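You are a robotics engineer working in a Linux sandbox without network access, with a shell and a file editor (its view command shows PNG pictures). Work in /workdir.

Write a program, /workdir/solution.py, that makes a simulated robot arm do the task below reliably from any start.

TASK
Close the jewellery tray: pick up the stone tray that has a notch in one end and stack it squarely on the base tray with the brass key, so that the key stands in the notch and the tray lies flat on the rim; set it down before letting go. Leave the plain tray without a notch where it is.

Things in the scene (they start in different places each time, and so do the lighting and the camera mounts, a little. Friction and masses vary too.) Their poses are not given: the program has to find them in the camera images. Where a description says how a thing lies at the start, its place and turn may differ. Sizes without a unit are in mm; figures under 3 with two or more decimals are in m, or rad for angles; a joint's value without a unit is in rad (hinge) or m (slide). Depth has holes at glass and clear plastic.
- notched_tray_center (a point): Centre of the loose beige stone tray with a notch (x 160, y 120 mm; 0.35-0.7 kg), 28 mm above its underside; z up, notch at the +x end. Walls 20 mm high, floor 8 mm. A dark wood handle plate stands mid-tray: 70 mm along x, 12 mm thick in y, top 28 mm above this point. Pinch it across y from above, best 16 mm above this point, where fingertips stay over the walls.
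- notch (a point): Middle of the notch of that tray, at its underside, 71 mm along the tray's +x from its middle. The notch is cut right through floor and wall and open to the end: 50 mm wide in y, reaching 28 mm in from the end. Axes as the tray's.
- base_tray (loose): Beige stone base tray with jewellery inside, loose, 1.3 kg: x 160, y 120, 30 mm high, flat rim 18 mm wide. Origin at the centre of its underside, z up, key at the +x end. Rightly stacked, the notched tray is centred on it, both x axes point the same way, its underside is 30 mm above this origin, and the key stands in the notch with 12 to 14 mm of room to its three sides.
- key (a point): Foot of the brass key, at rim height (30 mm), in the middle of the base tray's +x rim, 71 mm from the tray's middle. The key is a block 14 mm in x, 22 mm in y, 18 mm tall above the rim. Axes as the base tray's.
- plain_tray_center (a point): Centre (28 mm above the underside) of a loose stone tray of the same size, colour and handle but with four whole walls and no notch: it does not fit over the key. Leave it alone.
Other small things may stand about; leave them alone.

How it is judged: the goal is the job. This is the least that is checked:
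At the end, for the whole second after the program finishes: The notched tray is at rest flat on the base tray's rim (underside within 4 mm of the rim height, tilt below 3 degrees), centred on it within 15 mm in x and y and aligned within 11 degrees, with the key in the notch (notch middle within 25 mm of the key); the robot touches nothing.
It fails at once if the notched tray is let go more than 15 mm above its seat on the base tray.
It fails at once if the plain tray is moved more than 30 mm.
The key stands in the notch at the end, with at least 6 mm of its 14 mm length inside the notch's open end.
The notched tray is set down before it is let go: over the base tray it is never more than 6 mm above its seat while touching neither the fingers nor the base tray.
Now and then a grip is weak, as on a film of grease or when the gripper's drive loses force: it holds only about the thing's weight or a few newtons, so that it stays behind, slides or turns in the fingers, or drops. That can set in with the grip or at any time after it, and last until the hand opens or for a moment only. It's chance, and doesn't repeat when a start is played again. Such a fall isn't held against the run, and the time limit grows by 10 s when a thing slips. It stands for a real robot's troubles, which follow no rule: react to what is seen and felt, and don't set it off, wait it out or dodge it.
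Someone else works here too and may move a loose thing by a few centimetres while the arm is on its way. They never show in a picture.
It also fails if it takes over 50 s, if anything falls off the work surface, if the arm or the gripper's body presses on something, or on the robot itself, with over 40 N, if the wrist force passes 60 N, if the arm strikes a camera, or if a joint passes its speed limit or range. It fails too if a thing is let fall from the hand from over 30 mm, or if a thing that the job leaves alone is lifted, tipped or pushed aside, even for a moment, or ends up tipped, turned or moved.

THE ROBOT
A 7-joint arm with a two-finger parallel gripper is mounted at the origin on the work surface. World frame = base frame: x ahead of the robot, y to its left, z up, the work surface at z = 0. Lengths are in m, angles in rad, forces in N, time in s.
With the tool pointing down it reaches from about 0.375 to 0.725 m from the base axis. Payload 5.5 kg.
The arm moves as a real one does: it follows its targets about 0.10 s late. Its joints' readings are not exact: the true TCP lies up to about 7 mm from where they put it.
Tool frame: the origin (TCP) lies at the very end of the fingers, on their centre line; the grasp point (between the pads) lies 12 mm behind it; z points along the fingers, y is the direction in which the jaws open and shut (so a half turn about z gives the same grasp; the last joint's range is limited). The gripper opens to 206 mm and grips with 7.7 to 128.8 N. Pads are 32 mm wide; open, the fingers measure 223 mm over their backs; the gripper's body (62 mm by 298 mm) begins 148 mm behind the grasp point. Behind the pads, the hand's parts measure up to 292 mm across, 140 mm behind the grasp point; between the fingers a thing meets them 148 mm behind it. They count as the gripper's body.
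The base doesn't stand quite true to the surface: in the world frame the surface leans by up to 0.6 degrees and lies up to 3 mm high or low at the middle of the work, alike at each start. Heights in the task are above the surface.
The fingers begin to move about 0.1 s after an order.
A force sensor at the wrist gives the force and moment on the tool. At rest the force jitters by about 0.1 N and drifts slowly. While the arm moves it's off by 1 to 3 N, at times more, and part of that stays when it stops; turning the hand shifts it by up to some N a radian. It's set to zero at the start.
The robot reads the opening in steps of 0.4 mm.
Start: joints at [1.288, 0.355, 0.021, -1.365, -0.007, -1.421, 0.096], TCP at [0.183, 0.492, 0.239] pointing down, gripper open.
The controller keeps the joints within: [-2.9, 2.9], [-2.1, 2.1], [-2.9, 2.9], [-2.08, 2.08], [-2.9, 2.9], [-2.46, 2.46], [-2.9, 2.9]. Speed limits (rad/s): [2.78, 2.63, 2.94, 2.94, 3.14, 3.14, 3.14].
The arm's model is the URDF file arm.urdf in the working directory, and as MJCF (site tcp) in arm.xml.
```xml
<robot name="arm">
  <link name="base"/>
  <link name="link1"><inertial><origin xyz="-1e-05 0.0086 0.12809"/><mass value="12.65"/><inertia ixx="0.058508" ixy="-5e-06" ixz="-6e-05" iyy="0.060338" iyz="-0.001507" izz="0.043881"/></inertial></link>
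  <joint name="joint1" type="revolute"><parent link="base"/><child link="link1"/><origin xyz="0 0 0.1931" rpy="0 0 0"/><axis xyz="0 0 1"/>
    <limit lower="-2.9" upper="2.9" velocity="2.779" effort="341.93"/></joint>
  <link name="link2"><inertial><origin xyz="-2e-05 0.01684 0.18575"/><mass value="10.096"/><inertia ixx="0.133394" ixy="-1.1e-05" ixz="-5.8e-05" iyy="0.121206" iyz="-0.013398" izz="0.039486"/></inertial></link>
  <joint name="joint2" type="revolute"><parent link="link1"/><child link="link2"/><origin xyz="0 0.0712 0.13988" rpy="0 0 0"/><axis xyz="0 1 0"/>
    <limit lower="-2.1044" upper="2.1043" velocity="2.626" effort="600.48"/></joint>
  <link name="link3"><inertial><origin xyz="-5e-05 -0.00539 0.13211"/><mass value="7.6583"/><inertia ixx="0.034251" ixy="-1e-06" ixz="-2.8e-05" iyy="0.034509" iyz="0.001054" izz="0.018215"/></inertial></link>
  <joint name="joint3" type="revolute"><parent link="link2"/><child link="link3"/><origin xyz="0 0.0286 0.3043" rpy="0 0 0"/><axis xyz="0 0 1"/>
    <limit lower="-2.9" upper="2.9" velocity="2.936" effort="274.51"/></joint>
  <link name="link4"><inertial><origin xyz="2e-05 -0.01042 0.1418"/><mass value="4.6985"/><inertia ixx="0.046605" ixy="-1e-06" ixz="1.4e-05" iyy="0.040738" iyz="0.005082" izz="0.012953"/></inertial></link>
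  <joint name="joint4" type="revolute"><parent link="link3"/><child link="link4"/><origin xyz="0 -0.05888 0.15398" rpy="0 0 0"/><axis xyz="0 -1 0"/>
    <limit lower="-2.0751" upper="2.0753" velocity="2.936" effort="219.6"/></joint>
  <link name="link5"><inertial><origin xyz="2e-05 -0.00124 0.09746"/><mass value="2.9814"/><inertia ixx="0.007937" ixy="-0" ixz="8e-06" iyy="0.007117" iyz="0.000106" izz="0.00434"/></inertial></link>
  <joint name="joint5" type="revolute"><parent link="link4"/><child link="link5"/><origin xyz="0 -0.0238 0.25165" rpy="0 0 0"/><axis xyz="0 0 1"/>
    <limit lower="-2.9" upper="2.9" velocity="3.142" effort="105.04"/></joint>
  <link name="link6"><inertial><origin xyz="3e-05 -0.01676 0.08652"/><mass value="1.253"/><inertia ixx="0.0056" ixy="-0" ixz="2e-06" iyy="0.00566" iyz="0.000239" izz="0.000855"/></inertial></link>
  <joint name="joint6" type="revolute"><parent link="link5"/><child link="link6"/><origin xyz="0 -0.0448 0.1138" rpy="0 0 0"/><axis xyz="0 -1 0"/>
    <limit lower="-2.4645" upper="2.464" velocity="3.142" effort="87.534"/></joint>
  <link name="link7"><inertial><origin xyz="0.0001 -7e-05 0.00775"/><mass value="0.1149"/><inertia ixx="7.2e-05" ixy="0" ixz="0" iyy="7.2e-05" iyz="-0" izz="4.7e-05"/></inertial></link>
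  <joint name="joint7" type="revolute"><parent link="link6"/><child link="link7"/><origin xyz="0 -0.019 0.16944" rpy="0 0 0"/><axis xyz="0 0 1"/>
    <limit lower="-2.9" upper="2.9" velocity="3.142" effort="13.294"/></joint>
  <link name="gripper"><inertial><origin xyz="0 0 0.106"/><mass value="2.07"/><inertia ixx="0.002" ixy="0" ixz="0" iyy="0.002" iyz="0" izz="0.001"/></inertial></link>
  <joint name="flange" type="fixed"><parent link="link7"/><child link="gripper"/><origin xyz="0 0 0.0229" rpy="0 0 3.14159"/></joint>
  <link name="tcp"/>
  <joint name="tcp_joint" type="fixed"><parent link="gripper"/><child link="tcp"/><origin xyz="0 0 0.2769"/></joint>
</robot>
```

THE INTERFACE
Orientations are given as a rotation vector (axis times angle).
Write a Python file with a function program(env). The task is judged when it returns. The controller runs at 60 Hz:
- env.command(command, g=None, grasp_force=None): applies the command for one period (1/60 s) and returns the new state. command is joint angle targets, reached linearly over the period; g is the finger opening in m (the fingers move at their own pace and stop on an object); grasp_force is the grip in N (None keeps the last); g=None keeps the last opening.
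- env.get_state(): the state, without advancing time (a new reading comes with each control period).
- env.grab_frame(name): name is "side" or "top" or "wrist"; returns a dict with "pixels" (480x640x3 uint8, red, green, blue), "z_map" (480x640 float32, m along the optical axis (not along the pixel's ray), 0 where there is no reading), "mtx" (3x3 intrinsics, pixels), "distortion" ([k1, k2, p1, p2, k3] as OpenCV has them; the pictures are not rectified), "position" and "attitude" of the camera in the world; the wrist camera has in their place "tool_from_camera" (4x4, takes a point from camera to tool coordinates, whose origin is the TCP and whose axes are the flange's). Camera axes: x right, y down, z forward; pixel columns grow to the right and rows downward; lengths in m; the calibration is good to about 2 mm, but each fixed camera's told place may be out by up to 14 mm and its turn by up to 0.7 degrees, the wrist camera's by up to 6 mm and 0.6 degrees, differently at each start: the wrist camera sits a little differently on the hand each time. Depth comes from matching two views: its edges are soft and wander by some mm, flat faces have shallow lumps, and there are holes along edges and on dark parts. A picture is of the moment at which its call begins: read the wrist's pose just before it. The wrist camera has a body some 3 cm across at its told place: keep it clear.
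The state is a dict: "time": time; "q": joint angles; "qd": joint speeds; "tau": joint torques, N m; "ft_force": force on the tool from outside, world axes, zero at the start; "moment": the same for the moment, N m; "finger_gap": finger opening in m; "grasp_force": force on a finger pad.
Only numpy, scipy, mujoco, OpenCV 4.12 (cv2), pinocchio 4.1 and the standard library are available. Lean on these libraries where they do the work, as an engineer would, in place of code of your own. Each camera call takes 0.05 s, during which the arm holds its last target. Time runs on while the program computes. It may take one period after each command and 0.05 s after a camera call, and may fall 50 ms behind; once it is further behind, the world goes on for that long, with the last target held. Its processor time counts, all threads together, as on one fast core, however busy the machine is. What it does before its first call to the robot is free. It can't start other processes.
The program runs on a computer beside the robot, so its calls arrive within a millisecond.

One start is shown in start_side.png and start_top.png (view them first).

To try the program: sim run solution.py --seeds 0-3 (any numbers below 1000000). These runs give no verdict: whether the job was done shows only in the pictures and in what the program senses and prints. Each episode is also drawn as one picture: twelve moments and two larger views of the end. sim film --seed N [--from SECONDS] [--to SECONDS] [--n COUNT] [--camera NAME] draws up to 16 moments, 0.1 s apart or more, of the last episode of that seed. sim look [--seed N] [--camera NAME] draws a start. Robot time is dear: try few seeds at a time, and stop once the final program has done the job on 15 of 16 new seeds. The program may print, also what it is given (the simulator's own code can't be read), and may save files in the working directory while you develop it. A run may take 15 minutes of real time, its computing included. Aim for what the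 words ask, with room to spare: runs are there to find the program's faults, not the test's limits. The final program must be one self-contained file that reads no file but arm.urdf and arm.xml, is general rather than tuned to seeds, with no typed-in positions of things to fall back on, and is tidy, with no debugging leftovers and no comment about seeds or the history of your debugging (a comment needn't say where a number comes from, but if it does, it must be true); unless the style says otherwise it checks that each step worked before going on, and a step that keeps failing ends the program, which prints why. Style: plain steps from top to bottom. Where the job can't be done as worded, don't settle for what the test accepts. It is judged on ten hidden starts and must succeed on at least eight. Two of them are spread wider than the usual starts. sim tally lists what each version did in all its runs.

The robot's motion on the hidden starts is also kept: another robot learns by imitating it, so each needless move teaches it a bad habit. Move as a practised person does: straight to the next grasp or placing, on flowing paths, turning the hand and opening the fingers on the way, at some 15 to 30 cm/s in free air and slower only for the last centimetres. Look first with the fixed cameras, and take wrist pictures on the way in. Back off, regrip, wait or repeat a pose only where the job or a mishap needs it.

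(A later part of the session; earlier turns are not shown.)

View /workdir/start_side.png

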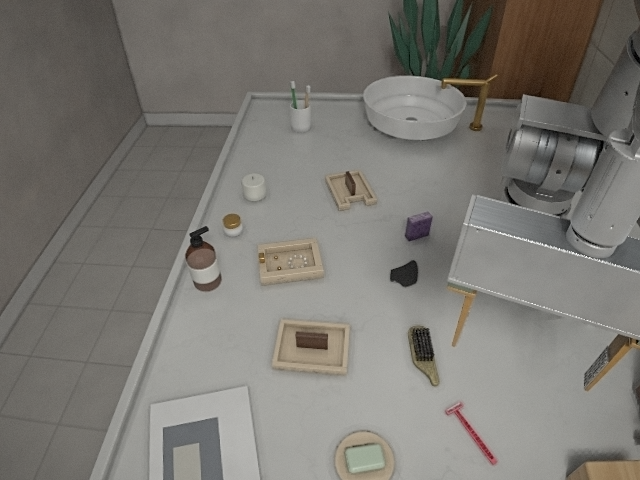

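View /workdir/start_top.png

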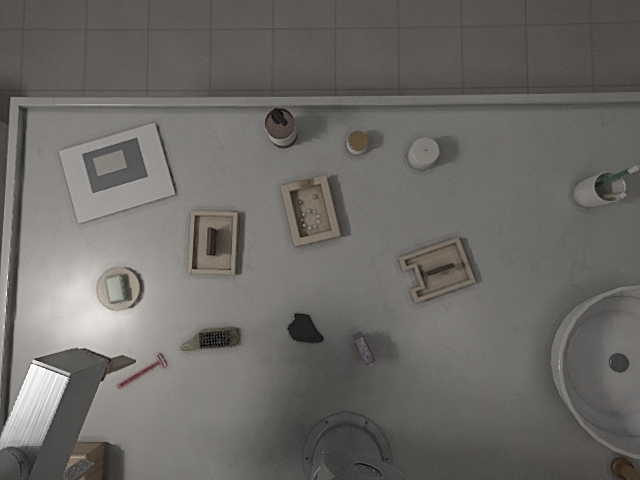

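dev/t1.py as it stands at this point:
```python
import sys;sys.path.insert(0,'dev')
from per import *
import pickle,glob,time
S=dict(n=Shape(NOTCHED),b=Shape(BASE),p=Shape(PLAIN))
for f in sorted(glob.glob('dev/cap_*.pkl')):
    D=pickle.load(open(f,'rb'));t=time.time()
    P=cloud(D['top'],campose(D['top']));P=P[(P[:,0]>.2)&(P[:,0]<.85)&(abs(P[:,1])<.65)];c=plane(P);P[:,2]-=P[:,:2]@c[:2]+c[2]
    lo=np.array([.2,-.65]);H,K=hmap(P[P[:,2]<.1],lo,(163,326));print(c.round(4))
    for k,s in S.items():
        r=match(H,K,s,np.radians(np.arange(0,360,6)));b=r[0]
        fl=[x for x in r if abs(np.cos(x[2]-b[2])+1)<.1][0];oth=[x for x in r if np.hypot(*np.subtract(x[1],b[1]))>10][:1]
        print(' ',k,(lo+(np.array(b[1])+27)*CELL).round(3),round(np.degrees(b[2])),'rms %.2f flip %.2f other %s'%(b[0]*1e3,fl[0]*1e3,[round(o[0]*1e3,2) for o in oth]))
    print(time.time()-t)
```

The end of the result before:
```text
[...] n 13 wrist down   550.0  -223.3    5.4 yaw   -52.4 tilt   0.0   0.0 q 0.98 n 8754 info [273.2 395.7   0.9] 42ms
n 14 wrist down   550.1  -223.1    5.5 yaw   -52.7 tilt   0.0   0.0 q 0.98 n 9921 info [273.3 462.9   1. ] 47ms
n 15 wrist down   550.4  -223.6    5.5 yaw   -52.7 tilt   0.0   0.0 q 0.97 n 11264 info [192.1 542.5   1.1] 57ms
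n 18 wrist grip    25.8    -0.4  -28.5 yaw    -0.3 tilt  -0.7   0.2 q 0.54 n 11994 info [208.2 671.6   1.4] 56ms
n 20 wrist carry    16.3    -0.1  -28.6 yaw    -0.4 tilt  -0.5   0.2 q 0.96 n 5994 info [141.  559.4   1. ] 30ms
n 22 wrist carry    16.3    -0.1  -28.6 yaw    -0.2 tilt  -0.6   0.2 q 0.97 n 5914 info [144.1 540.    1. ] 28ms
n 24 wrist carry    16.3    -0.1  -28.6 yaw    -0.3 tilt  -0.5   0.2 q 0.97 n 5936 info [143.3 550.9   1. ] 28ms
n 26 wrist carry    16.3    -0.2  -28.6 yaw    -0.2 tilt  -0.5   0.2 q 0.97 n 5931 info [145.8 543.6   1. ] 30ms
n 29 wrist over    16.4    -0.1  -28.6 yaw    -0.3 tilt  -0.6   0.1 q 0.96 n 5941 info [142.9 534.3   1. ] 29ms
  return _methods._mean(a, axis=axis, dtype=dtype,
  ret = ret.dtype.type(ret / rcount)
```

```bash
cd /workdir; cat > solution.py <<'E'
"""Stack the notched stone tray on the base tray, with the brass key in the notch.

The trays are found by fitting box models to the depth pictures: first from the top
camera, then from the wrist and side cameras while the arm is on its way.
Poses are 4x4 matrices. A tray's origin is the middle of its underside. The "hand" is
the tool frame turned over, so that its z points up when the fingers point down.
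"""
import itertools
from collections import deque

import cv2
import mujoco
import numpy as np
from scipy.spatial.transform import Rotation

cv2.setNumThreads(1)
inv, norm = np.linalg.inv, np.linalg.norm

PERIOD = 1 / 60
FLIP = np.diag([1.0, -1.0, -1.0, 1.0])      # tool frame <-> hand frame
PINCH_HEIGHT = 0.032        # fingertips above the tray's underside
RIM_HEIGHT = 0.030
OPENING = 0.055
GRIP_FORCE = 45.0
FREE_SPEED = 0.28
CARRY_SPEED = 0.22
TURN_SPEED = 1.6
INNER_RADIUS = 0.42         # paths bend outward to stay this far from the robot's axis
LOOK_INTERVAL = 0.45
CELL = 0.004                # cell of the height maps
ATTEMPTS = 4

# Boxes (x0, x1, y0, y1, height) in mm, standing on the tray's underside.
HANDLE = (-35, 35, -6, 6, 56)
THREE_WALLS = [(-80, 80, -60, -50, 20), (-80, 80, 50, 60, 20), (-80, -70, -60, 60, 20)]
PLAIN_BOXES = THREE_WALLS + [HANDLE, (70, 80, -60, 60, 20), (-80, 80, -60, 60, 8)]
NOTCHED_BOXES = THREE_WALLS + [
    HANDLE, (-80, 52, -60, 60, 8), (42, 52, -35, 35, 20),
    (0, 80, 25, 60, 8), (42, 80, 25, 35, 20), (70, 80, 25, 60, 20),
    (0, 80, -60, -25, 8), (42, 80, -35, -25, 20), (70, 80, -60, -25, 20)]
BASE_BOXES = [
    (-80, 80, -60, -42, 30), (-80, 80, 42, 60, 30), (-80, -62, -60, 60, 30),
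    (62, 80, -60, 60, 30), (-80, 80, -60, 60, 8), (64, 78, -11, 11, 48)]


class Mishap(Exception):
    """A step did not work."""


# ---------------------------------------------------------------- poses

def pose(position, yaw=0.0, tilt=(0.0, 0.0)):
    T = np.eye(4)
    T[:3, :3] = (Rotation.from_rotvec([*tilt, 0]) * Rotation.from_rotvec([0, 0, yaw])).as_matrix()
    T[:3, 3] = position
    return T


def coordinates(T, near_yaw=0.0):
    """(x, y, z, yaw, tilt x, tilt y) of a pose, with the yaw nearest to near_yaw."""
    axis = np.cross([0, 0, 1], T[:3, 2])
    tilt = axis / np.sinc(tilt_of(T) / np.pi)
    x_axis = Rotation.from_rotvec(-tilt).apply(T[:3, 0])
    yaw = near_yaw + wrap(np.arctan2(x_axis[1], x_axis[0]) - near_yaw)
    return np.array([*T[:3, 3], yaw, *tilt[:2]])


def wrap(angle):
    return (angle + np.pi) % (2 * np.pi) - np.pi


def yaw_of(T):
    return np.arctan2(T[1, 0], T[0, 0])


def tilt_of(T):
    return np.arccos(np.clip(T[2, 2], -1, 1))


def raised(T, height):
    """The pose moved along its own z axis."""
    return T @ pose([0, 0, height])


def shifted(T, offset):
    """The pose moved along the world's axes."""
    return pose(offset) @ T


def transform(T, points):
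    return points @ T[:3, :3].T + T[:3, 3]


def mismatch(A, B):
    """How far two tray poses differ sideways, at the middle or at the ends."""
    D = inv(A) @ B
    return max(norm(D[:2, 3]), 0.08 * abs(yaw_of(D)))


# ---------------------------------------------------------------- fitting trays to depth

class Shape:
    """A tray as a signed distance grid and a height image, both in 1 mm cells."""
    HALF = 115
    BELOW = 30

    def __init__(self, boxes):
        grid = np.ogrid[-self.HALF:self.HALF + 1, -self.HALF:self.HALF + 1, -self.BELOW:86]
        self.field = np.float32(np.inf)
        heights = np.zeros((2 * self.HALF + 1,) * 2, np.float32)
        for x0, x1, y0, y1, top in boxes:
            dx, dy, dz = (np.maximum(low - g, g - high).astype(np.float32) / 1000
                          for g, low, high in zip(grid, (x0, y0, 0), (x1, y1, top)))
            outside = np.sqrt(sum(np.maximum(d, 0) ** 2 for d in (dx, dy, dz)))
            inside = np.minimum(np.maximum(np.maximum(dx, dy), dz), 0)
            self.field = np.minimum(self.field, outside + inside)
            heights[(np.maximum(dx, dy)[..., 0] <= 0) & (heights < top / 1000)] = top / 1000
        self.heights = cv2.GaussianBlur(heights, (0, 0), 4)

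    def distance(self, local):
        """Signed distances of points in the tray's frame, and the surface normals."""
        scaled = local * 1000 + (self.HALF, self.HALF, self.BELOW)
        cells = np.clip(np.rint(scaled).astype(int), 1, np.array(self.field.shape) - 2)
        strides = np.array(self.field.strides) // self.field.itemsize
        index, field = cells @ strides, self.field.ravel()
        normals = (field[index[:, None] + strides] - field[index[:, None] - strides]) * 500
        return field[index] + np.einsum("ij,ij->i", scaled - cells, normals) / 1000, normals

    def without(self, points, T, margin=0.004):
        """The points that do not belong to this tray at pose T."""
        return points[self.distance(transform(inv(T), points))[0] > margin]

    def template(self, yaw):
        """Height map of the turned tray, and the mask of its footprint with a border."""
        u, v = np.mgrid[-27:28, -27:28] * CELL * 1000
        x = (np.cos(yaw) * u + np.sin(yaw) * v).astype(np.float32)
        y = (np.cos(yaw) * v - np.sin(yaw) * u).astype(np.float32)
        mask = ((abs(x) < 90) & (abs(y) < 70)).astype(np.float32)
        return cv2.remap(self.heights, y + self.HALF, x + self.HALF, cv2.INTER_LINEAR) * mask, mask

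    def fit(self, points, T, noise, on_table, count=2500):
        """Refine a pose by robust point-to-surface steps. Returns it with the share of the
        points over its footprint that lie on it. on_table keeps it level on the surface."""
        points = points[(abs(transform(inv(T), points)[:, :2]) < (0.105, 0.085)).all(axis=1)]
        if len(points) < 100:
            return T, 0.0
        if len(points) > count:
            points = points[np.random.default_rng(0).choice(len(points), count, replace=False)]
        for step in range(12):
            local = transform(inv(T), points)
            errors, normals = self.distance(local)
            if on_table:
                table = local[:, 2] < errors
                errors[table], normals[table] = local[table, 2], (0, 0, 1)
            weights = (1 + (errors / max(noise, 0.008 * 0.7 ** step)) ** 2) ** -2
            J = np.hstack([normals, np.cross(local, normals)])
            if on_table:
                J[:, 3:5] = 0
            damping = np.diag([1, 1, 1, 0.003, 0.003, 0.003])
            move = 1.5 * np.linalg.solve((J.T * weights) @ J + damping, J.T @ (weights * errors))
            T = T @ pose(move[:3], move[5], move[3:5])
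        over = (abs(local[:, :2]) < (0.08, 0.06)).all(axis=1)
        return T, np.sum(over & (abs(errors) < 2 * noise)) / max(over.sum(), 100)


NOTCHED, PLAIN, BASE = Shape(NOTCHED_BOXES), Shape(PLAIN_BOXES), Shape(BASE_BOXES)
WRIST_NOISE, FIXED_NOISE = 0.002, 0.004


def fit_plane(points, start_height):
    """(a, b, c) of the plane z = a x + b y + c on which most points near that height lie."""
    A = np.column_stack([points[:, :2], np.ones(len(points))])
    plane = np.array([0, 0, start_height])
    for band in (0.015, 0.008, 0.005, 0.004):
        near = abs(points[:, 2] - A @ plane) < band
        plane = np.linalg.lstsq(A[near], points[near, 2], rcond=None)[0]
    return plane


def table_height(points):
    z = points[:, 2]
    return np.median(z[z < np.percentile(z, 20) + 0.004])


def search(shape, points, centre, reach, yaws):
    """Slide and turn the shape over a height map of points (z above the table).
    Returns rows of (height error, x, y, yaw, share of the footprint seen), one per place."""
    half = np.rint(np.array(reach) / CELL).astype(int)
    edges = [c + (np.arange(-h - 27, h + 29) - 0.5) * CELL for c, h in zip(centre, half)]
    counts = np.histogram2d(points[:, 0], points[:, 1], edges)[0]
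    sums = np.histogram2d(points[:, 0], points[:, 1], edges, weights=points[:, 2])[0]
    heights, known = np.float32(sums / np.maximum(counts, 1)), np.float32(counts > 0)
    x, y = np.meshgrid(*(c + np.arange(-h, h + 1) * CELL for c, h in zip(centre, half)), indexing="ij")
    best = np.full((x.size, 5), np.inf)
    for yaw in yaws:
        model, mask = shape.template(yaw)
        seen, square, cross, own = (
            cv2.matchTemplate(image, kernel, cv2.TM_CCORR).ravel() for image, kernel in
            ((known, mask), (heights ** 2, mask), (heights, model), (known, model ** 2)))
        error = np.sqrt(np.maximum(square - 2 * cross + own, 0) / np.maximum(seen, 1))
        error[seen < 0.15 * mask.sum()] = 1
        rows = np.column_stack([error, x.ravel(), y.ravel(), np.full(x.size, yaw), seen / mask.sum()])
        better = error < best[:, 0]
        best[better] = rows[better]
    return best


def locate_resting(shape, points, guess, noise, least_seen):
    """Pose of a tray lying on the table within some cm of the guess; None if not seen well."""
    if len(points) < 300:
        return None
    table = table_height(points)
    points = points[points[:, 2] < table + 0.062]
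    yaws = yaw_of(guess) + np.radians([0, -8, 8, -16, 16])
    places = search(shape, points - (0, 0, table), guess[:2, 3], (0.068, 0.068), yaws)
    from_guess = norm(places[:, 1:3] - guess[:2, 3], axis=1)
    _, x, y, yaw, seen = places[np.argmin(places[:, 0] + 0.02 * from_guess)]
    if seen < least_seen:
        return None
    T, share = shape.fit(points, pose([x, y, table], yaw), noise, on_table=True)
    return T if share > 0.8 else None


def fit_by_floor(points, guess, count=2500):
    """Fit the notched tray at any height and tilt, starting from the plane of its floor."""
    local = transform(inv(guess), points)
    floor = local[(abs(local[:, 0]) < 0.04) & (abs(abs(local[:, 1]) - 0.032) < 0.014)]
    if len(floor) < 40:
        return guess, 0.0
    a, b, c = fit_plane(floor, np.median(floor[:, 2]))
    start = guess @ pose([0, 0, c - 0.008], tilt=np.arctan([b, -a]))
    return NOTCHED.fit(points, start, WRIST_NOISE, on_table=False, count=count)


def end_heights(points, T):
    """Heights of the middles of a tray's +x and -x ends."""
    local = transform(inv(T), points)
    ends = [local[(abs(local[:, 0] - x) < 0.006) & (abs(local[:, 1]) < 0.009), 2] for x in (0.072, -0.072)]
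    return np.array([z.mean() if len(z) else np.nan for z in ends])


# ---------------------------------------------------------------- arm

class Arm:
    """Cartesian motion. A lead point runs along a route of (coordinates, speed); the hand
    follows the lead's running mean, which rounds starts, corners and changes of plan."""
    WINDOW = np.hanning(28)[1:-1]

    def __init__(self, env):
        self.env = env
        self.model = mujoco.MjModel.from_xml_path("arm.xml")
        self.data = mujoco.MjData(self.model)
        limits = self.model.jnt_range[:, 1]
        self.hard_limits = limits - 0.015
        self.soft_limits = limits - (0.15, 0.15, 0.15, 0.04, 0.15, 0.15, 0.12)
        self.state = env.get_state()
        self.q = np.array(self.state["q"])
        self.opening = None
        self.lead = coordinates(self.hand(), self.q[0] - self.q[6])
        self.owed_ticks = 0
        self.stop_at(self.lead)

    def forward(self, q):
        self.data.qpos[:] = q
        mujoco.mj_kinematics(self.model, self.data)
        T = np.eye(4)
        T[:3, :3], T[:3, 3] = self.data.site("tcp").xmat.reshape(3, 3), self.data.site("tcp").xpos
        return T @ FLIP

    def inverse(self, goal, q):
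        """Joints for a hand pose. The elbow stays upright unless a joint nears its limit."""
        J = np.zeros((6, 7))
        task = np.array([1, 1, 1, 0.3, 0.3, 0.3])
        for _ in range(2):
            T = self.forward(q)
            mujoco.mj_comPos(self.model, self.data)
            mujoco.mj_jacSite(self.model, self.data, J[:3], J[3:], self.model.site("tcp").id)
            error = np.r_[goal[:3, 3] - T[:3, 3], Rotation.from_matrix(goal[:3, :3] @ T[:3, :3].T).as_rotvec()]
            excess = q - np.clip(q, -self.soft_limits, self.soft_limits)
            spring = (0.02 + 0.4 * np.eye(7)[3]) * (excess != 0)
            A = np.vstack([J * task[:, None], np.diag(spring), 0.004 * np.eye(7)[2], 0.01 * np.eye(7)])
            b = np.r_[error * task, -spring * excess, -0.004 * q[2], np.zeros(7)]
            q = np.clip(q + np.linalg.lstsq(A, b, rcond=None)[0], -self.hard_limits, self.hard_limits)
        return q

    def hand(self):
        return self.forward(self.state["q"])

    def time(self):
        return self.state["time"]

    def push(self):
        """Upward force on the hand."""
        return self.state["ft_force"][2]

    def moving(self):
        return bool(self.route) or not np.array_equal(self.trail[0], self.lead)

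    def stop_at(self, point):
        self.lead, self.route = point, []
        self.trail = deque([point] * len(self.WINDOW), len(self.WINDOW))

    def halt(self):
        """Stop where the hand is now."""
        self.stop_at(coordinates(self.hand(), self.lead[3]))

    def advance_lead(self):
        left = PERIOD
        while self.route and left > 0:
            point, speed = self.route[0]
            way = point - self.lead
            needed = max(norm(way[:3]) / speed, abs(way[3]) / TURN_SPEED, norm(way[4:]) / 0.6)
            if needed <= left:
                self.lead = self.route.pop(0)[0]
            else:
                self.lead = self.lead + way * left / needed
            left -= needed
        self.trail.append(self.lead)

    def step(self, ticks=1):
        for _ in range(ticks + self.owed_ticks):
            self.advance_lead()
        self.owed_ticks = 0
        target = np.average(self.trail, axis=0, weights=self.WINDOW)
        self.q = self.inverse(pose(target[:3], target[3], target[4:]), self.q)
        self.state = self.env.command(self.q, self.opening, GRIP_FORCE)

    def wait_until(self, condition, timeout):
        end = self.time() + timeout
        while not condition() and self.time() < end:
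            self.step()
        return condition()

    def picture(self, name):
        """A frame and the hand's pose in it. The target stands still for three periods during
        a picture; those are made up just before and after it so that the motion flows on."""
        if self.moving():
            self.step(3)
            self.owed_ticks = 1
        self.state = self.env.get_state()
        hand = self.hand()
        return self.env.grab_frame(name), hand


def curve(start, end, rise, drop, speed):
    """Route on a cubic that comes down onto end from drop above it. It leaves upward by rise,
    or straight for the goal if rise is 0, and bends outward around the robot's base."""
    t = np.linspace(0, 1, 25)[1:, None]
    up = np.eye(6)[2]
    leave = start + (rise * up if rise else (end + drop * up - start) / 2)
    points = ((1 - t) ** 3 * start + 3 * t * (1 - t) ** 2 * leave
              + 3 * t ** 2 * (1 - t) * (end + drop * up) + t ** 3 * end)
    span = norm(end[:2] - start[:2])
    if span > 0.05:
        inner = min(INNER_RADIUS, norm(start[:2]), norm(end[:2]))
        along = norm(points[:, :2] - start[:2], axis=1) / span
        hump = along * (1 - along)
        bend = np.max((inner / norm(points[:, :2], axis=1) - 1) / np.maximum(hump, 0.1))
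        points[:, :2] *= 1 + max(bend, 0) * hump[:, None]
    speeds = np.minimum(speed, 0.13 + 1.5 * norm(points[:, :3] - end[:3], axis=1))
    return list(zip(points, speeds))


def shaft(goal, near_yaw, stops):
    """Route along the goal's z axis through (height, speed) stops."""
    return [(coordinates(raised(goal, height), near_yaw), speed) for height, speed in stops]


def retarget(arm, old, new):
    """Shift what is left of the route from the old goal to the new one."""
    before = coordinates(old)
    change = coordinates(new, before[3]) - before
    arm.route = [(point + change, speed) for point, speed in arm.route or [(arm.lead, 0.05)]]


def strain(yaw, position):
    """Cost of a hand yaw that takes the last joint near the end of its range."""
    last_joint = np.arctan2(position[1], position[0]) + 0.1 - yaw
    excess = max(abs(last_joint) - 2.7, 0)
    return 6 * excess + 100 * (excess > 0.5)


def least_turn(yaw, position, start_yaw):
    """(cost, yaw) of the best way to turn the hand from start_yaw to a direction."""
    ways = start_yaw + wrap(yaw - start_yaw) + 2 * np.pi * np.array([-1, 0, 1])
    return min((abs(way - start_yaw) + strain(way, position), way) for way in ways)


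# ---------------------------------------------------------------- cameras

def depth_points(frame, camera, centre, radius, across):
    """Points within radius of centre in plan, from up to about across x across pixels."""
    K, depth = frame["mtx"], frame["z_map"]
    x, y, z = transform(inv(camera), np.asarray(centre))
    z = max(z, 0.1)
    column, row, size = K[0, 2] + K[0, 0] * x / z, K[1, 2] + K[1, 1] * y / z, 1.1 * K[0, 0] * radius / z
    left, right, top, bottom = np.maximum([column - size, column + size, row - size, row + size], 0).astype(int)
    stride = max(1, round(2 * size / across))
    patch = depth[top:bottom:stride, left:right:stride]
    rows, columns = np.nonzero(patch)
    if len(rows) == 0:
        return np.empty((0, 3))
    pixels = np.column_stack([columns, rows]) * float(stride) + (left, top)
    rays = cv2.undistortPoints(pixels[:, None], K, frame["distortion"])[:, 0]
    points = transform(camera, np.column_stack([rays, np.ones(len(rays))]) * patch[rows, columns, None])
    return points[norm(points[:, :2] - centre[:2], axis=1) < radius]


def fixed_camera(frame):
    T = pose(frame["position"])
    T[:3, :3] = Rotation.from_rotvec(frame["attitude"]).as_matrix()
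    return T


class Scene:
    """What is known of the trays, and the looks that keep it up to date."""

    def __init__(self, arm):
        self.arm = arm
        self.mount = self.tray = self.base = self.plain = self.clutter = None
        self.held = None                    # the tray in the hand's frame
        self.side_offset = np.zeros(3)      # from the side camera's world to the arm's
        self.base_from_wrist = False

    def calibrate_wrist(self):
        """Correct the wrist camera's told place so that the open pads centre on the TCP."""
        frame, _ = self.arm.picture("wrist")
        self.mount = FLIP @ frame["tool_from_camera"]
        points = depth_points(frame, self.mount, np.zeros(3), 0.15, 250)
        points = points[(abs(points[:, 2] - 0.028) < 0.013) & (abs(points[:, 0]) < 0.03)]
        gap = self.arm.state["finger_gap"]
        pads = [points[abs(points[:, 1] - side * gap / 2) < 0.015] for side in (-1, 1)]
        if min(map(len, pads)) < 30:
            raise Mishap("the wrist camera does not see the fingers")
        x = np.mean([np.percentile(pad[:, 0], [5, 95]) for pad in pads])
        y = np.mean([np.median(pad[:, 1]) for pad in pads])
        self.mount = shifted(self.mount, [-x, -y, 0])

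    def survey(self):
        """Find the three trays and the tall things in the top picture."""
        frame, _ = self.arm.picture("top")
        middle, reach = np.array([0.5, 0, 0]), (0.28, 0.58)
        points = depth_points(frame, fixed_camera(frame), middle, 0.7, 640)
        points = points[(abs(points[:, :2] - middle[:2]) < np.add(reach, 0.1)).all(axis=1)]
        a, b, c = fit_plane(points[::30], np.median(points[:, 2]))
        points[:, 2] -= a * points[:, 0] + b * points[:, 1] + c
        low = points[points[:, 2] < 0.1]
        yaws = np.radians(np.arange(0, 180, 12))

        def candidates(shape, count):
            places = search(shape, low, middle[:2], reach, yaws)
            places = places[places[:, 4] > 0.5]
            for _ in range(count):
                _, x, y, yaw, _ = places[np.argmin(places[:, 0])]
                places = places[norm(places[:, 1:3] - (x, y), axis=1) > 0.1]
                near = low[norm(low[:, :2] - (x, y), axis=1) < 0.13]
                T, share = shape.fit(near, pose([x, y, 0], yaw), FIXED_NOISE, on_table=True)
                if share > 0.8:
                    yield T, end_heights(near, T)

        bases = [(T, ends) for T, ends in candidates(BASE, 1) if np.ptp(ends) > 0.006]
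        if not bases:
            raise Mishap("no base tray with a key is in view")
        self.base = bases[0][0] @ pose([0, 0, 0], np.pi * np.argmax(bases[0][1]))
        lids = sorted(candidates(PLAIN, 2), key=lambda found: -np.ptp(found[1]))
        if not lids or not np.ptp(lids[0][1]) > 0.007:
            raise Mishap("no tray with a notch is in view")
        self.tray = lids[0][0] @ pose([0, 0, 0], np.pi * np.argmin(lids[0][1]))
        self.plain = lids[1][0] if len(lids) > 1 else None

        tall = (frame["z_map"].size and points[(points[:, 2] > 0.035) & (points[:, 2] < 0.25)])
        self.clutter = BASE.without(NOTCHED.without(tall, self.tray, 0.015), self.base, 0.015)[::3]

    def look_at_tray(self):
        """Wrist look at the tray on the table. True if it was seen well."""
        frame, hand = self.arm.picture("wrist")
        points = depth_points(frame, hand @ self.mount, self.tray[:3, 3], 0.18, 170)
        found = locate_resting(NOTCHED, points, self.tray, WRIST_NOISE, least_seen=0.4)
        if found is not None:
            self.tray = found
        return found is not None

    def above_support(self, points):
        """The points that are neither table, base tray nor hand."""
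        points = points[points[:, 2] > self.base[2, 3] + 0.0055]
        points = points[transform(inv(self.arm.hand()), points)[:, 2] < 0.03]
        return BASE.without(points, self.base, 0.003)

    def look_in_hand(self):
        """Wrist look at how the tray hangs, and at the base tray if that shows beside it."""
        frame, hand = self.arm.picture("wrist")
        camera, guess = hand @ self.mount, hand @ self.held
        points = self.above_support(depth_points(frame, camera, guess[:3, 3], 0.12, 150))
        found, share = fit_by_floor(points, guess, count=1500)
        if share > 0.7:
            self.tray, self.held = found, inv(hand) @ found
        if norm(self.base[:2, 3] - hand[:2, 3]) > 0.04:
            points = depth_points(frame, camera, self.base[:3, 3], 0.18, 150)
            points = NOTCHED.without(points, hand @ self.held, 0.01)
            base = locate_resting(BASE, points, self.base, WRIST_NOISE, least_seen=0.5)
            if base is not None:
                self.base, self.base_from_wrist = base, True
        return share > 0.7

    def look_from_side(self, tray_on_table=False):
        """Side look at the base tray. The notched tray, whose place the arm knows, shows in
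        the same picture and ties it to the arm. True if the base tray was seen well."""
        frame, hand = self.arm.picture("side")
        camera = shifted(fixed_camera(frame), self.side_offset)
        tray = self.tray if self.held is None else hand @ self.held
        points = depth_points(frame, camera, tray[:3, 3], 0.17, 150)
        seen = None
        if tray_on_table:
            seen = locate_resting(NOTCHED, points, tray, FIXED_NOISE, least_seen=0.25)
        elif tray[2, 3] > self.base[2, 3] + 0.05:
            level = transform(inv(tray), points)[:, 2]
            found, share = NOTCHED.fit(points[abs(level - 0.028) < 0.034], tray, FIXED_NOISE, on_table=False)
            seen = found if share > 0.7 else None
        if seen is not None:
            self.side_offset += tray[:3, 3] - seen[:3, 3]
            camera = shifted(fixed_camera(frame), self.side_offset)
        points = NOTCHED.without(depth_points(frame, camera, self.base[:3, 3], 0.18, 150), tray, 0.006)
        base = locate_resting(BASE, points, self.base, FIXED_NOISE, least_seen=0.2)
        if base is not None and (not self.base_from_wrist or mismatch(base, self.base) > 0.009):
            self.base, self.base_from_wrist = base, False
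        return base is not None

    def find_fallen_tray(self):
        """Wrist look for the tray near where it last was; it may lean on something."""
        frame, hand = self.arm.picture("wrist")
        points = depth_points(frame, hand @ self.mount, self.tray[:3, 3], 0.2, 220)
        points = self.above_support(points[transform(inv(hand), points)[:, 2] < -0.01])
        best, most = None, 0
        steps = (-0.05, -0.025, 0, 0.025, 0.05)
        for dx, dy, turn in itertools.product(steps[::2], steps, (-0.3, 0, 0.3)):
            guess = pose(self.tray[:3, 3], yaw_of(self.tray)) @ pose([0.6 * dx, dy, 0], turn)
            found, share = fit_by_floor(points[::3], guess, count=400)
            support = np.sum(abs(NOTCHED.distance(transform(inv(found), points))[0]) < 0.0015)
            if share > 0.6 and support > most:
                best, most = found, support
        if best is None:
            return False
        for _ in range(2):
            best, share = NOTCHED.fit(points, best, WRIST_NOISE, on_table=False)
        if share < 0.85 or (self.plain is not None and norm(best[:2, 3] - self.plain[:2, 3]) < 0.05):
            return False
        self.tray = best
        return True

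    def seat(self):
        return raised(self.base, RIM_HEIGHT)

    def seated(self):
        """Whether the tray, as last seen, lies flat and square on the rim."""
        D = inv(self.seat()) @ self.tray
        return mismatch(self.seat(), self.tray) < 0.008 and abs(D[2, 3]) < 0.006 and tilt_of(D) < np.radians(3)

    def clearance(self, route):
        """Height above the table that the tray's underside needs along a route of the hand."""
        needed = 0.062
        margin = 0.02 + 0.2 * self.clutter[:, 2:]
        for point, _ in route:
            local = transform(inv(pose(point[:3], point[3])), self.clutter)
            swept = (abs(local[:, :2]) < margin + (0.08, 0.06)).all(axis=1)
            if swept.sum() >= 3:
                needed = max(needed, np.sort(self.clutter[swept, 2])[-3] + 0.015)
        return needed


# ---------------------------------------------------------------- steps

def choose_grasp(arm, scene):
    """Of the two ways to pinch the handle, the one with least turning, there and onward.
    Returns the hand's pose in the tray's frame and the hand's yaw."""
    options = []
    for half_turn, lap in itertools.product((0, np.pi), (-2 * np.pi, 0, 2 * np.pi)):
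        yaw = arm.lead[3] + wrap(yaw_of(scene.tray) + half_turn - arm.lead[3]) + lap
        onward, _ = least_turn(yaw_of(scene.base) + half_turn, scene.base[:2, 3], yaw)
        cost = 0.7 * abs(yaw - arm.lead[3]) + strain(yaw, scene.tray[:2, 3]) + onward
        options.append((cost, half_turn, yaw))
    _, half_turn, yaw = min(options)
    return pose([0, 0, PINCH_HEIGHT], half_turn), yaw


def reach_for_tray(arm, scene, on_table):
    """Bring the open fingers around the handle, correcting from wrist pictures on the way."""
    grasp, yaw = choose_grasp(arm, scene)
    goal = scene.tray @ grasp
    arm.opening = OPENING

    def plan():
        down = shaft(goal, yaw, [(0.06, 0.13), (0.03, 0.12), (0, 0.07)])
        drop = np.clip(0.25 * norm(down[0][0][:2] - arm.lead[:2]), 0, 0.11)
        arm.route = curve(arm.lead, down[0][0], 0, drop, FREE_SPEED) + down[1:]

    plan()
    last_look, blind_looks = -np.inf, 0
    while on_table:
        arm.step()
        offset = (inv(goal) @ arm.hand())[:3, 3]
        final = offset[2] < 0.068
        if not final and (norm(offset[:2]) > 0.2 or arm.time() < last_look + LOOK_INTERVAL):
            continue
        seen, last_look = scene.look_at_tray(), arm.time()
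        old, goal = goal, scene.tray @ grasp
        if final and not seen:
            raise Mishap("the notched tray is not where it was")
        if offset[2] < 0.11 and mismatch(old, goal) > 0.012:
            arm.halt()
            arm.route = shaft(goal, yaw, [(0.075, 0.13), (0.03, 0.12), (0, 0.07)])
            arm.wait_until(lambda: norm((inv(goal) @ arm.hand())[:2, 3]) < 0.008, 1.5)
        else:
            retarget(arm, old, goal)
            if final:
                break

    free = arm.push()
    while arm.moving() and norm(arm.hand()[:3, 3] - goal[:3, 3]) > 0.006:
        arm.step()
        if arm.push() > free + 10:
            arm.halt()
            raise Mishap("the fingers met something above the handle")


def grip_handle(arm, scene, on_table):
    """Close the fingers, and look where the base tray is while they close."""
    arm.opening = 0.0
    arm.step()
    scene.look_from_side(tray_on_table=on_table)
    firm = arm.wait_until(lambda: arm.state["grasp_force"] > 0.8 * GRIP_FORCE, 0.8)
    if not 0.008 < arm.state["finger_gap"] < 0.017:
        raise Mishap("the fingers did not close on the handle")
    if not firm:
        raise Mishap("the grip is weak")
    x, _, z, yaw, _, _ = coordinates(inv(arm.hand()) @ scene.tray)
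    scene.held = pose([x, 0, z], np.pi * round(yaw / np.pi))


def check_still_held(arm, scene):
    if arm.state["finger_gap"] < 0.007:
        scene.held = None
        arm.halt()
        raise Mishap("the tray slipped out of the fingers")
    scene.tray = arm.hand() @ scene.held


def placing_pose(scene):
    """Hand pose that seats the tray. A small tilt in the hand is measuring error."""
    held = scene.held
    if tilt_of(held) < np.radians(2):
        held = pose(held[:3, 3], yaw_of(held))
    return scene.seat() @ inv(held)


def lower_to_contact(arm, scene):
    """Follow the route down until the tray's weight is off the hand."""
    recent = deque([arm.push()] * 30, 30)
    while arm.moving():
        arm.step()
        check_still_held(arm, scene)
        recent.append(arm.push())
        if recent[-1] > np.median(recent) + 8:
            arm.halt()


def descent(goal, yaw, above=np.inf):
    """Route from over the key to a little below the seat."""
    end = coordinates(goal, yaw)
    stops = [(0.032, 0.13), (0.008, 0.045), (-0.007, 0.018)]
    return [(end + height * np.eye(6)[2], speed) for height, speed in stops if height < above]


def carry_to_base(arm, scene):
    """Lift the tray and swing it over the base tray, watching both on the way."""
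    origin, gripped = scene.tray, scene.held
    goal = placing_pose(scene)
    _, yaw = least_turn(yaw_of(goal), goal[:2, 3], arm.lead[3])
    start, end = arm.lead.copy(), coordinates(goal, yaw)
    clear = scene.clearance(curve(start, end, 0.01, 0.01, CARRY_SPEED))
    start[2] = end[2] = max(end[2] - RIM_HEIGHT + clear, start[2] + 0.04)
    arm.route = [(start, 0.15)] + curve(start, end, 0.04, 0.04, CARRY_SPEED) + descent(goal, yaw)

    last_look, side_looked, was_high = arm.time(), False, False
    while True:
        arm.step()
        check_still_held(arm, scene)
        offset = arm.hand()[:3, 3] - goal[:3, 3]
        aside, near_origin = norm(offset[:2]), norm(scene.tray[:2, 3] - origin[:2, 3]) < 0.04
        was_high = was_high or arm.hand()[2, 3] > start[2] + 0.01
        final = not arm.moving() or (was_high and aside < 0.02 and offset[2] < 0.042)
        if final or (aside < 0.07 and was_high and not side_looked):
            side_looked = scene.look_from_side()
            if final and not side_looked and not scene.base_from_wrist:
                print("The base tray is hidden; going by its last known place.")
        elif arm.time() > last_look + LOOK_INTERVAL:
            scene.look_in_hand()
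        else:
            continue
        last_look = arm.time()

        slip = inv(gripped) @ scene.held
        weak = arm.state["grasp_force"] < GRIP_FORCE / 2
        if near_origin and (weak or abs(slip[2, 3]) > 0.005 or tilt_of(slip) > np.radians(5)):
            put_back(arm, scene, origin)
            raise Mishap("the tray slid in the fingers")

        old, goal = goal, placing_pose(scene)
        if aside < 0.05 and mismatch(old, goal) > 0.009:
            arm.halt()
            move_over_seat(arm, scene)
            return
        retarget(arm, old, goal)
        if final:
            return


def move_over_seat(arm, scene):
    """After a mishap: bring the held tray clear of the key and over its seat, and start down."""
    for _ in range(3):
        goal = placing_pose(scene)
        over = coordinates(shifted(goal, [0, 0, 0.036]), arm.lead[3])
        clear = np.r_[arm.lead[:2], max(arm.lead[2], over[2]), arm.lead[3:]]
        arm.route = [(clear, 0.12), (over, 0.12)]
        while arm.moving():
            arm.step()
            check_still_held(arm, scene)
        scene.look_in_hand()
        scene.look_from_side()
        if mismatch(goal, placing_pose(scene)) < 0.009:
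            break
    arm.route = descent(placing_pose(scene), arm.lead[3])


def put_back(arm, scene, origin):
    """Stand the tray where it was picked up, for a fresh grip."""
    arm.halt()
    end = coordinates(origin @ inv(scene.held), arm.lead[3])
    up = np.eye(6)[2]
    arm.route = [(np.r_[end[:2], max(arm.lead[2], end[2]), end[3:]], 0.12),
                 (end + 0.012 * up, 0.06), (end - 0.005 * up, 0.025)]
    lower_to_contact(arm, scene)


def set_down(arm, scene):
    """Lower the tray onto the rim and make sure that it sits there before it is let go."""
    for tries_left in (2, 1, 0):
        lower_to_contact(arm, scene)
        scene.look_in_hand()
        if scene.seated():
            return
        print("The tray does not sit on the rim.")
        if tries_left:
            move_over_seat(arm, scene)
    raise SystemExit("Stopped, still holding the tray: it will not sit on the rim.")


def let_go(arm, scene, height):
    """Open the fingers and draw the hand up."""
    scene.held = None
    arm.opening = OPENING
    arm.wait_until(lambda: arm.state["finger_gap"] > 0.025, 1.0)
    clear = coordinates(raised(arm.hand(), 0.03), arm.lead[3])
    arm.route = [(clear, 0.15), (np.r_[clear[:2], max(clear[2], scene.base[2, 3] + height), clear[3], 0, 0], 0.2)]
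    arm.wait_until(lambda: not arm.moving(), 4.0)


def program(env):
    arm = Arm(env)
    scene = Scene(arm)
    try:
        scene.calibrate_wrist()
        scene.survey()
    except Mishap as why:
        print(f"Stopped: {why}.")
        return

    on_table = True
    for _ in range(ATTEMPTS):
        try:
            reach_for_tray(arm, scene, on_table)
            grip_handle(arm, scene, on_table)
            carry_to_base(arm, scene)
            set_down(arm, scene)
            let_go(arm, scene, 0.13)
            return
        except Mishap as why:
            print(f"At {arm.time():.1f} s {why}.")
            return
E
cat > dev/t5.py <<'E'
import sys;sys.path.insert(0,'.')
import time;t=time.time()
from solution import *
print(time.time()-t)
import pickle,glob
class E:
    def __init__(s,d):s.d=d
    def get_state(s):return s.d['s']
    def grab_frame(s,n):return s.d[n]
for f in sorted(glob.glob('dev/cap_*.pkl')):
    a=Arm(E(pickle.load(open(f,'rb'))));s=Scene(a);t=time.time();s.calibrate_wrist();s.survey()
    print('%.2f'%(time.time()-t),coordinates(s.tray)[:4].round(3),coordinates(s.base)[:4].round(3),coordinates(s.plain)[:4].round(3),len(s.clutter),choose_grasp(a,s)[1])
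# IK near limits
for r,z in((.375,.03),(.39,.03),(.45,.03),(.55,.06),(.68,.06),(.72,.12),(.7,.22)):
  for sg in(1,-1):
    q=np.array(a.state['q']);c0=a.lead;c1=np.array([r,0,z,.1-sg*3.2*(r>.4),0,0]);mx=0
    for k in range(260):
        u=min(k/200,1);c=c0+(c1-c0)*u;c[:2]*=(np.hypot(*c0[:2])*(1-u)+r*u)/np.hypot(*c[:2]);T=pose(c[:3],c[3]);q2=a.inverse(T,q);mx=max(mx,abs(q2-q).max()*60);q=q2
    print(r,z,q.round(2),'err',(coordinates(a.forward(q),c1[3])-c1).round(4),round(mx,2))
E
python3 dev/t5.py
```

```text
1.812553882598877
0.43 [ 0.539 -0.209  0.    -0.9  ] [0.637 0.013 0.    1.701] [0.516 0.347 0.    2.65 ] 1629 -0.8995584804857226
0.35 [ 0.514 -0.436  0.     0.628] [ 0.635  0.076  0.    -1.028] [0.501 0.353 0.    0.042] 1597 0.6275830077941145
0.43 [ 0.613 -0.297  0.    -2.157] [ 0.594  0.009 -0.     1.325] [0.501 0.272 0.    2.929] 1487 0.9847446507379867
0.37 [ 5.390e-01 -1.790e-01  1.000e-03 -3.088e+00] [ 5.520e-01  1.000e-03  1.000e-03 -1.563e+00] [ 0.581  0.332 -0.     2.268] 1666 0.05313828381671959
0.41 [ 0.601 -0.31  -0.    -2.257] [ 0.657  0.072 -0.    -2.285] [ 0.534  0.298 -0.     2.877] 1570 0.8842703148235505
0.35 [0.443 0.218 0.    0.459] [ 0.598 -0.039  0.     2.918] [ 0.517 -0.267 -0.     2.615] 1611 0.4586557748271025
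0.375 0.03 [ 0.38  0.38 -0.31 -2.04  0.17 -0.75 -0.14] err [ 0.     -0.      0.      0.      0.      0.0002] 0.7
0.375 0.03 [ 0.38  0.38 -0.31 -2.04  0.17 -0.75 -0.14] err [ 0.     -0.      0.      0.      0.      0.0002] 0.7
0.39 0.03 [ 0.26  0.36 -0.18 -2.04  0.09 -0.75 -0.07] err [ 0.     -0.      0.      0.      0.      0.0001] 0.68
0.39 0.03 [ 0.26  0.36 -0.18 -2.04  0.09 -0.75 -0.07] err [ 0.     -0.      0.      0.      0.      0.0001] 0.68
0.45 0.03 [ 0.5   0.65 -0.6  -1.74  0.45 -0.9   2.81] err [ 0.     -0.     -0.      0.0001  0.0002 -0.    ] 1.54
0.45 0.03 [-0.19  0.34  0.38 -2.04 -0.18 -0.8  -2.88] err [ 4.000e-04  2.000e-04  1.000e-04 -1.243e-01 -2.100e-03  1.700e-03] 1.78
0.55 0.06 [ 0.43  0.79 -0.63 -1.39  0.49 -1.12  2.82] err [-0.     -0.     -0.      0.0002  0.0002 -0.    ] 1.65
0.55 0.06 [-0.47  0.45  0.78 -1.82 -0.37 -1.02 -2.85] err [ 0.      0.     -0.     -0.0003 -0.0004 -0.    ] 1.68
0.68 0.06 [ 0.3   1.07 -0.73 -0.87  0.64 -1.37  2.86] err [-0.     -0.     -0.      0.0003  0.0003 -0.0002] 2.01
0.68 0.06 [-0.4   0.72  0.82 -1.37 -0.53 -1.27 -2.85] err [-0.      0.     -0.     -0.0003 -0.0003 -0.0001] 1.63
0.72 0.12 [ 0.22  1.15 -0.85 -0.56  0.75 -1.6   2.88] err [-0.0001 -0.0001 -0.      0.0282  0.0004 -0.0005] 2.49
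0.72 0.12 [-0.39  0.78  0.94 -1.12 -0.61 -1.51 -2.87] err [-0.      0.0001 -0.     -0.0004 -0.0003 -0.0002] 1.82
0.7 0.22 [ 0.18  1.07 -0.92 -0.41  0.8  -1.79  2.88] err [-0.0002 -0.0001 -0.0001  0.0641  0.0003 -0.0009] 2.58
0.7 0.22 [-0.41  0.7   1.03 -1.   -0.59 -1.71 -2.88] err [-0.0001  0.0001 -0.     -0.0056 -0.0003 -0.0002] 2.03
```

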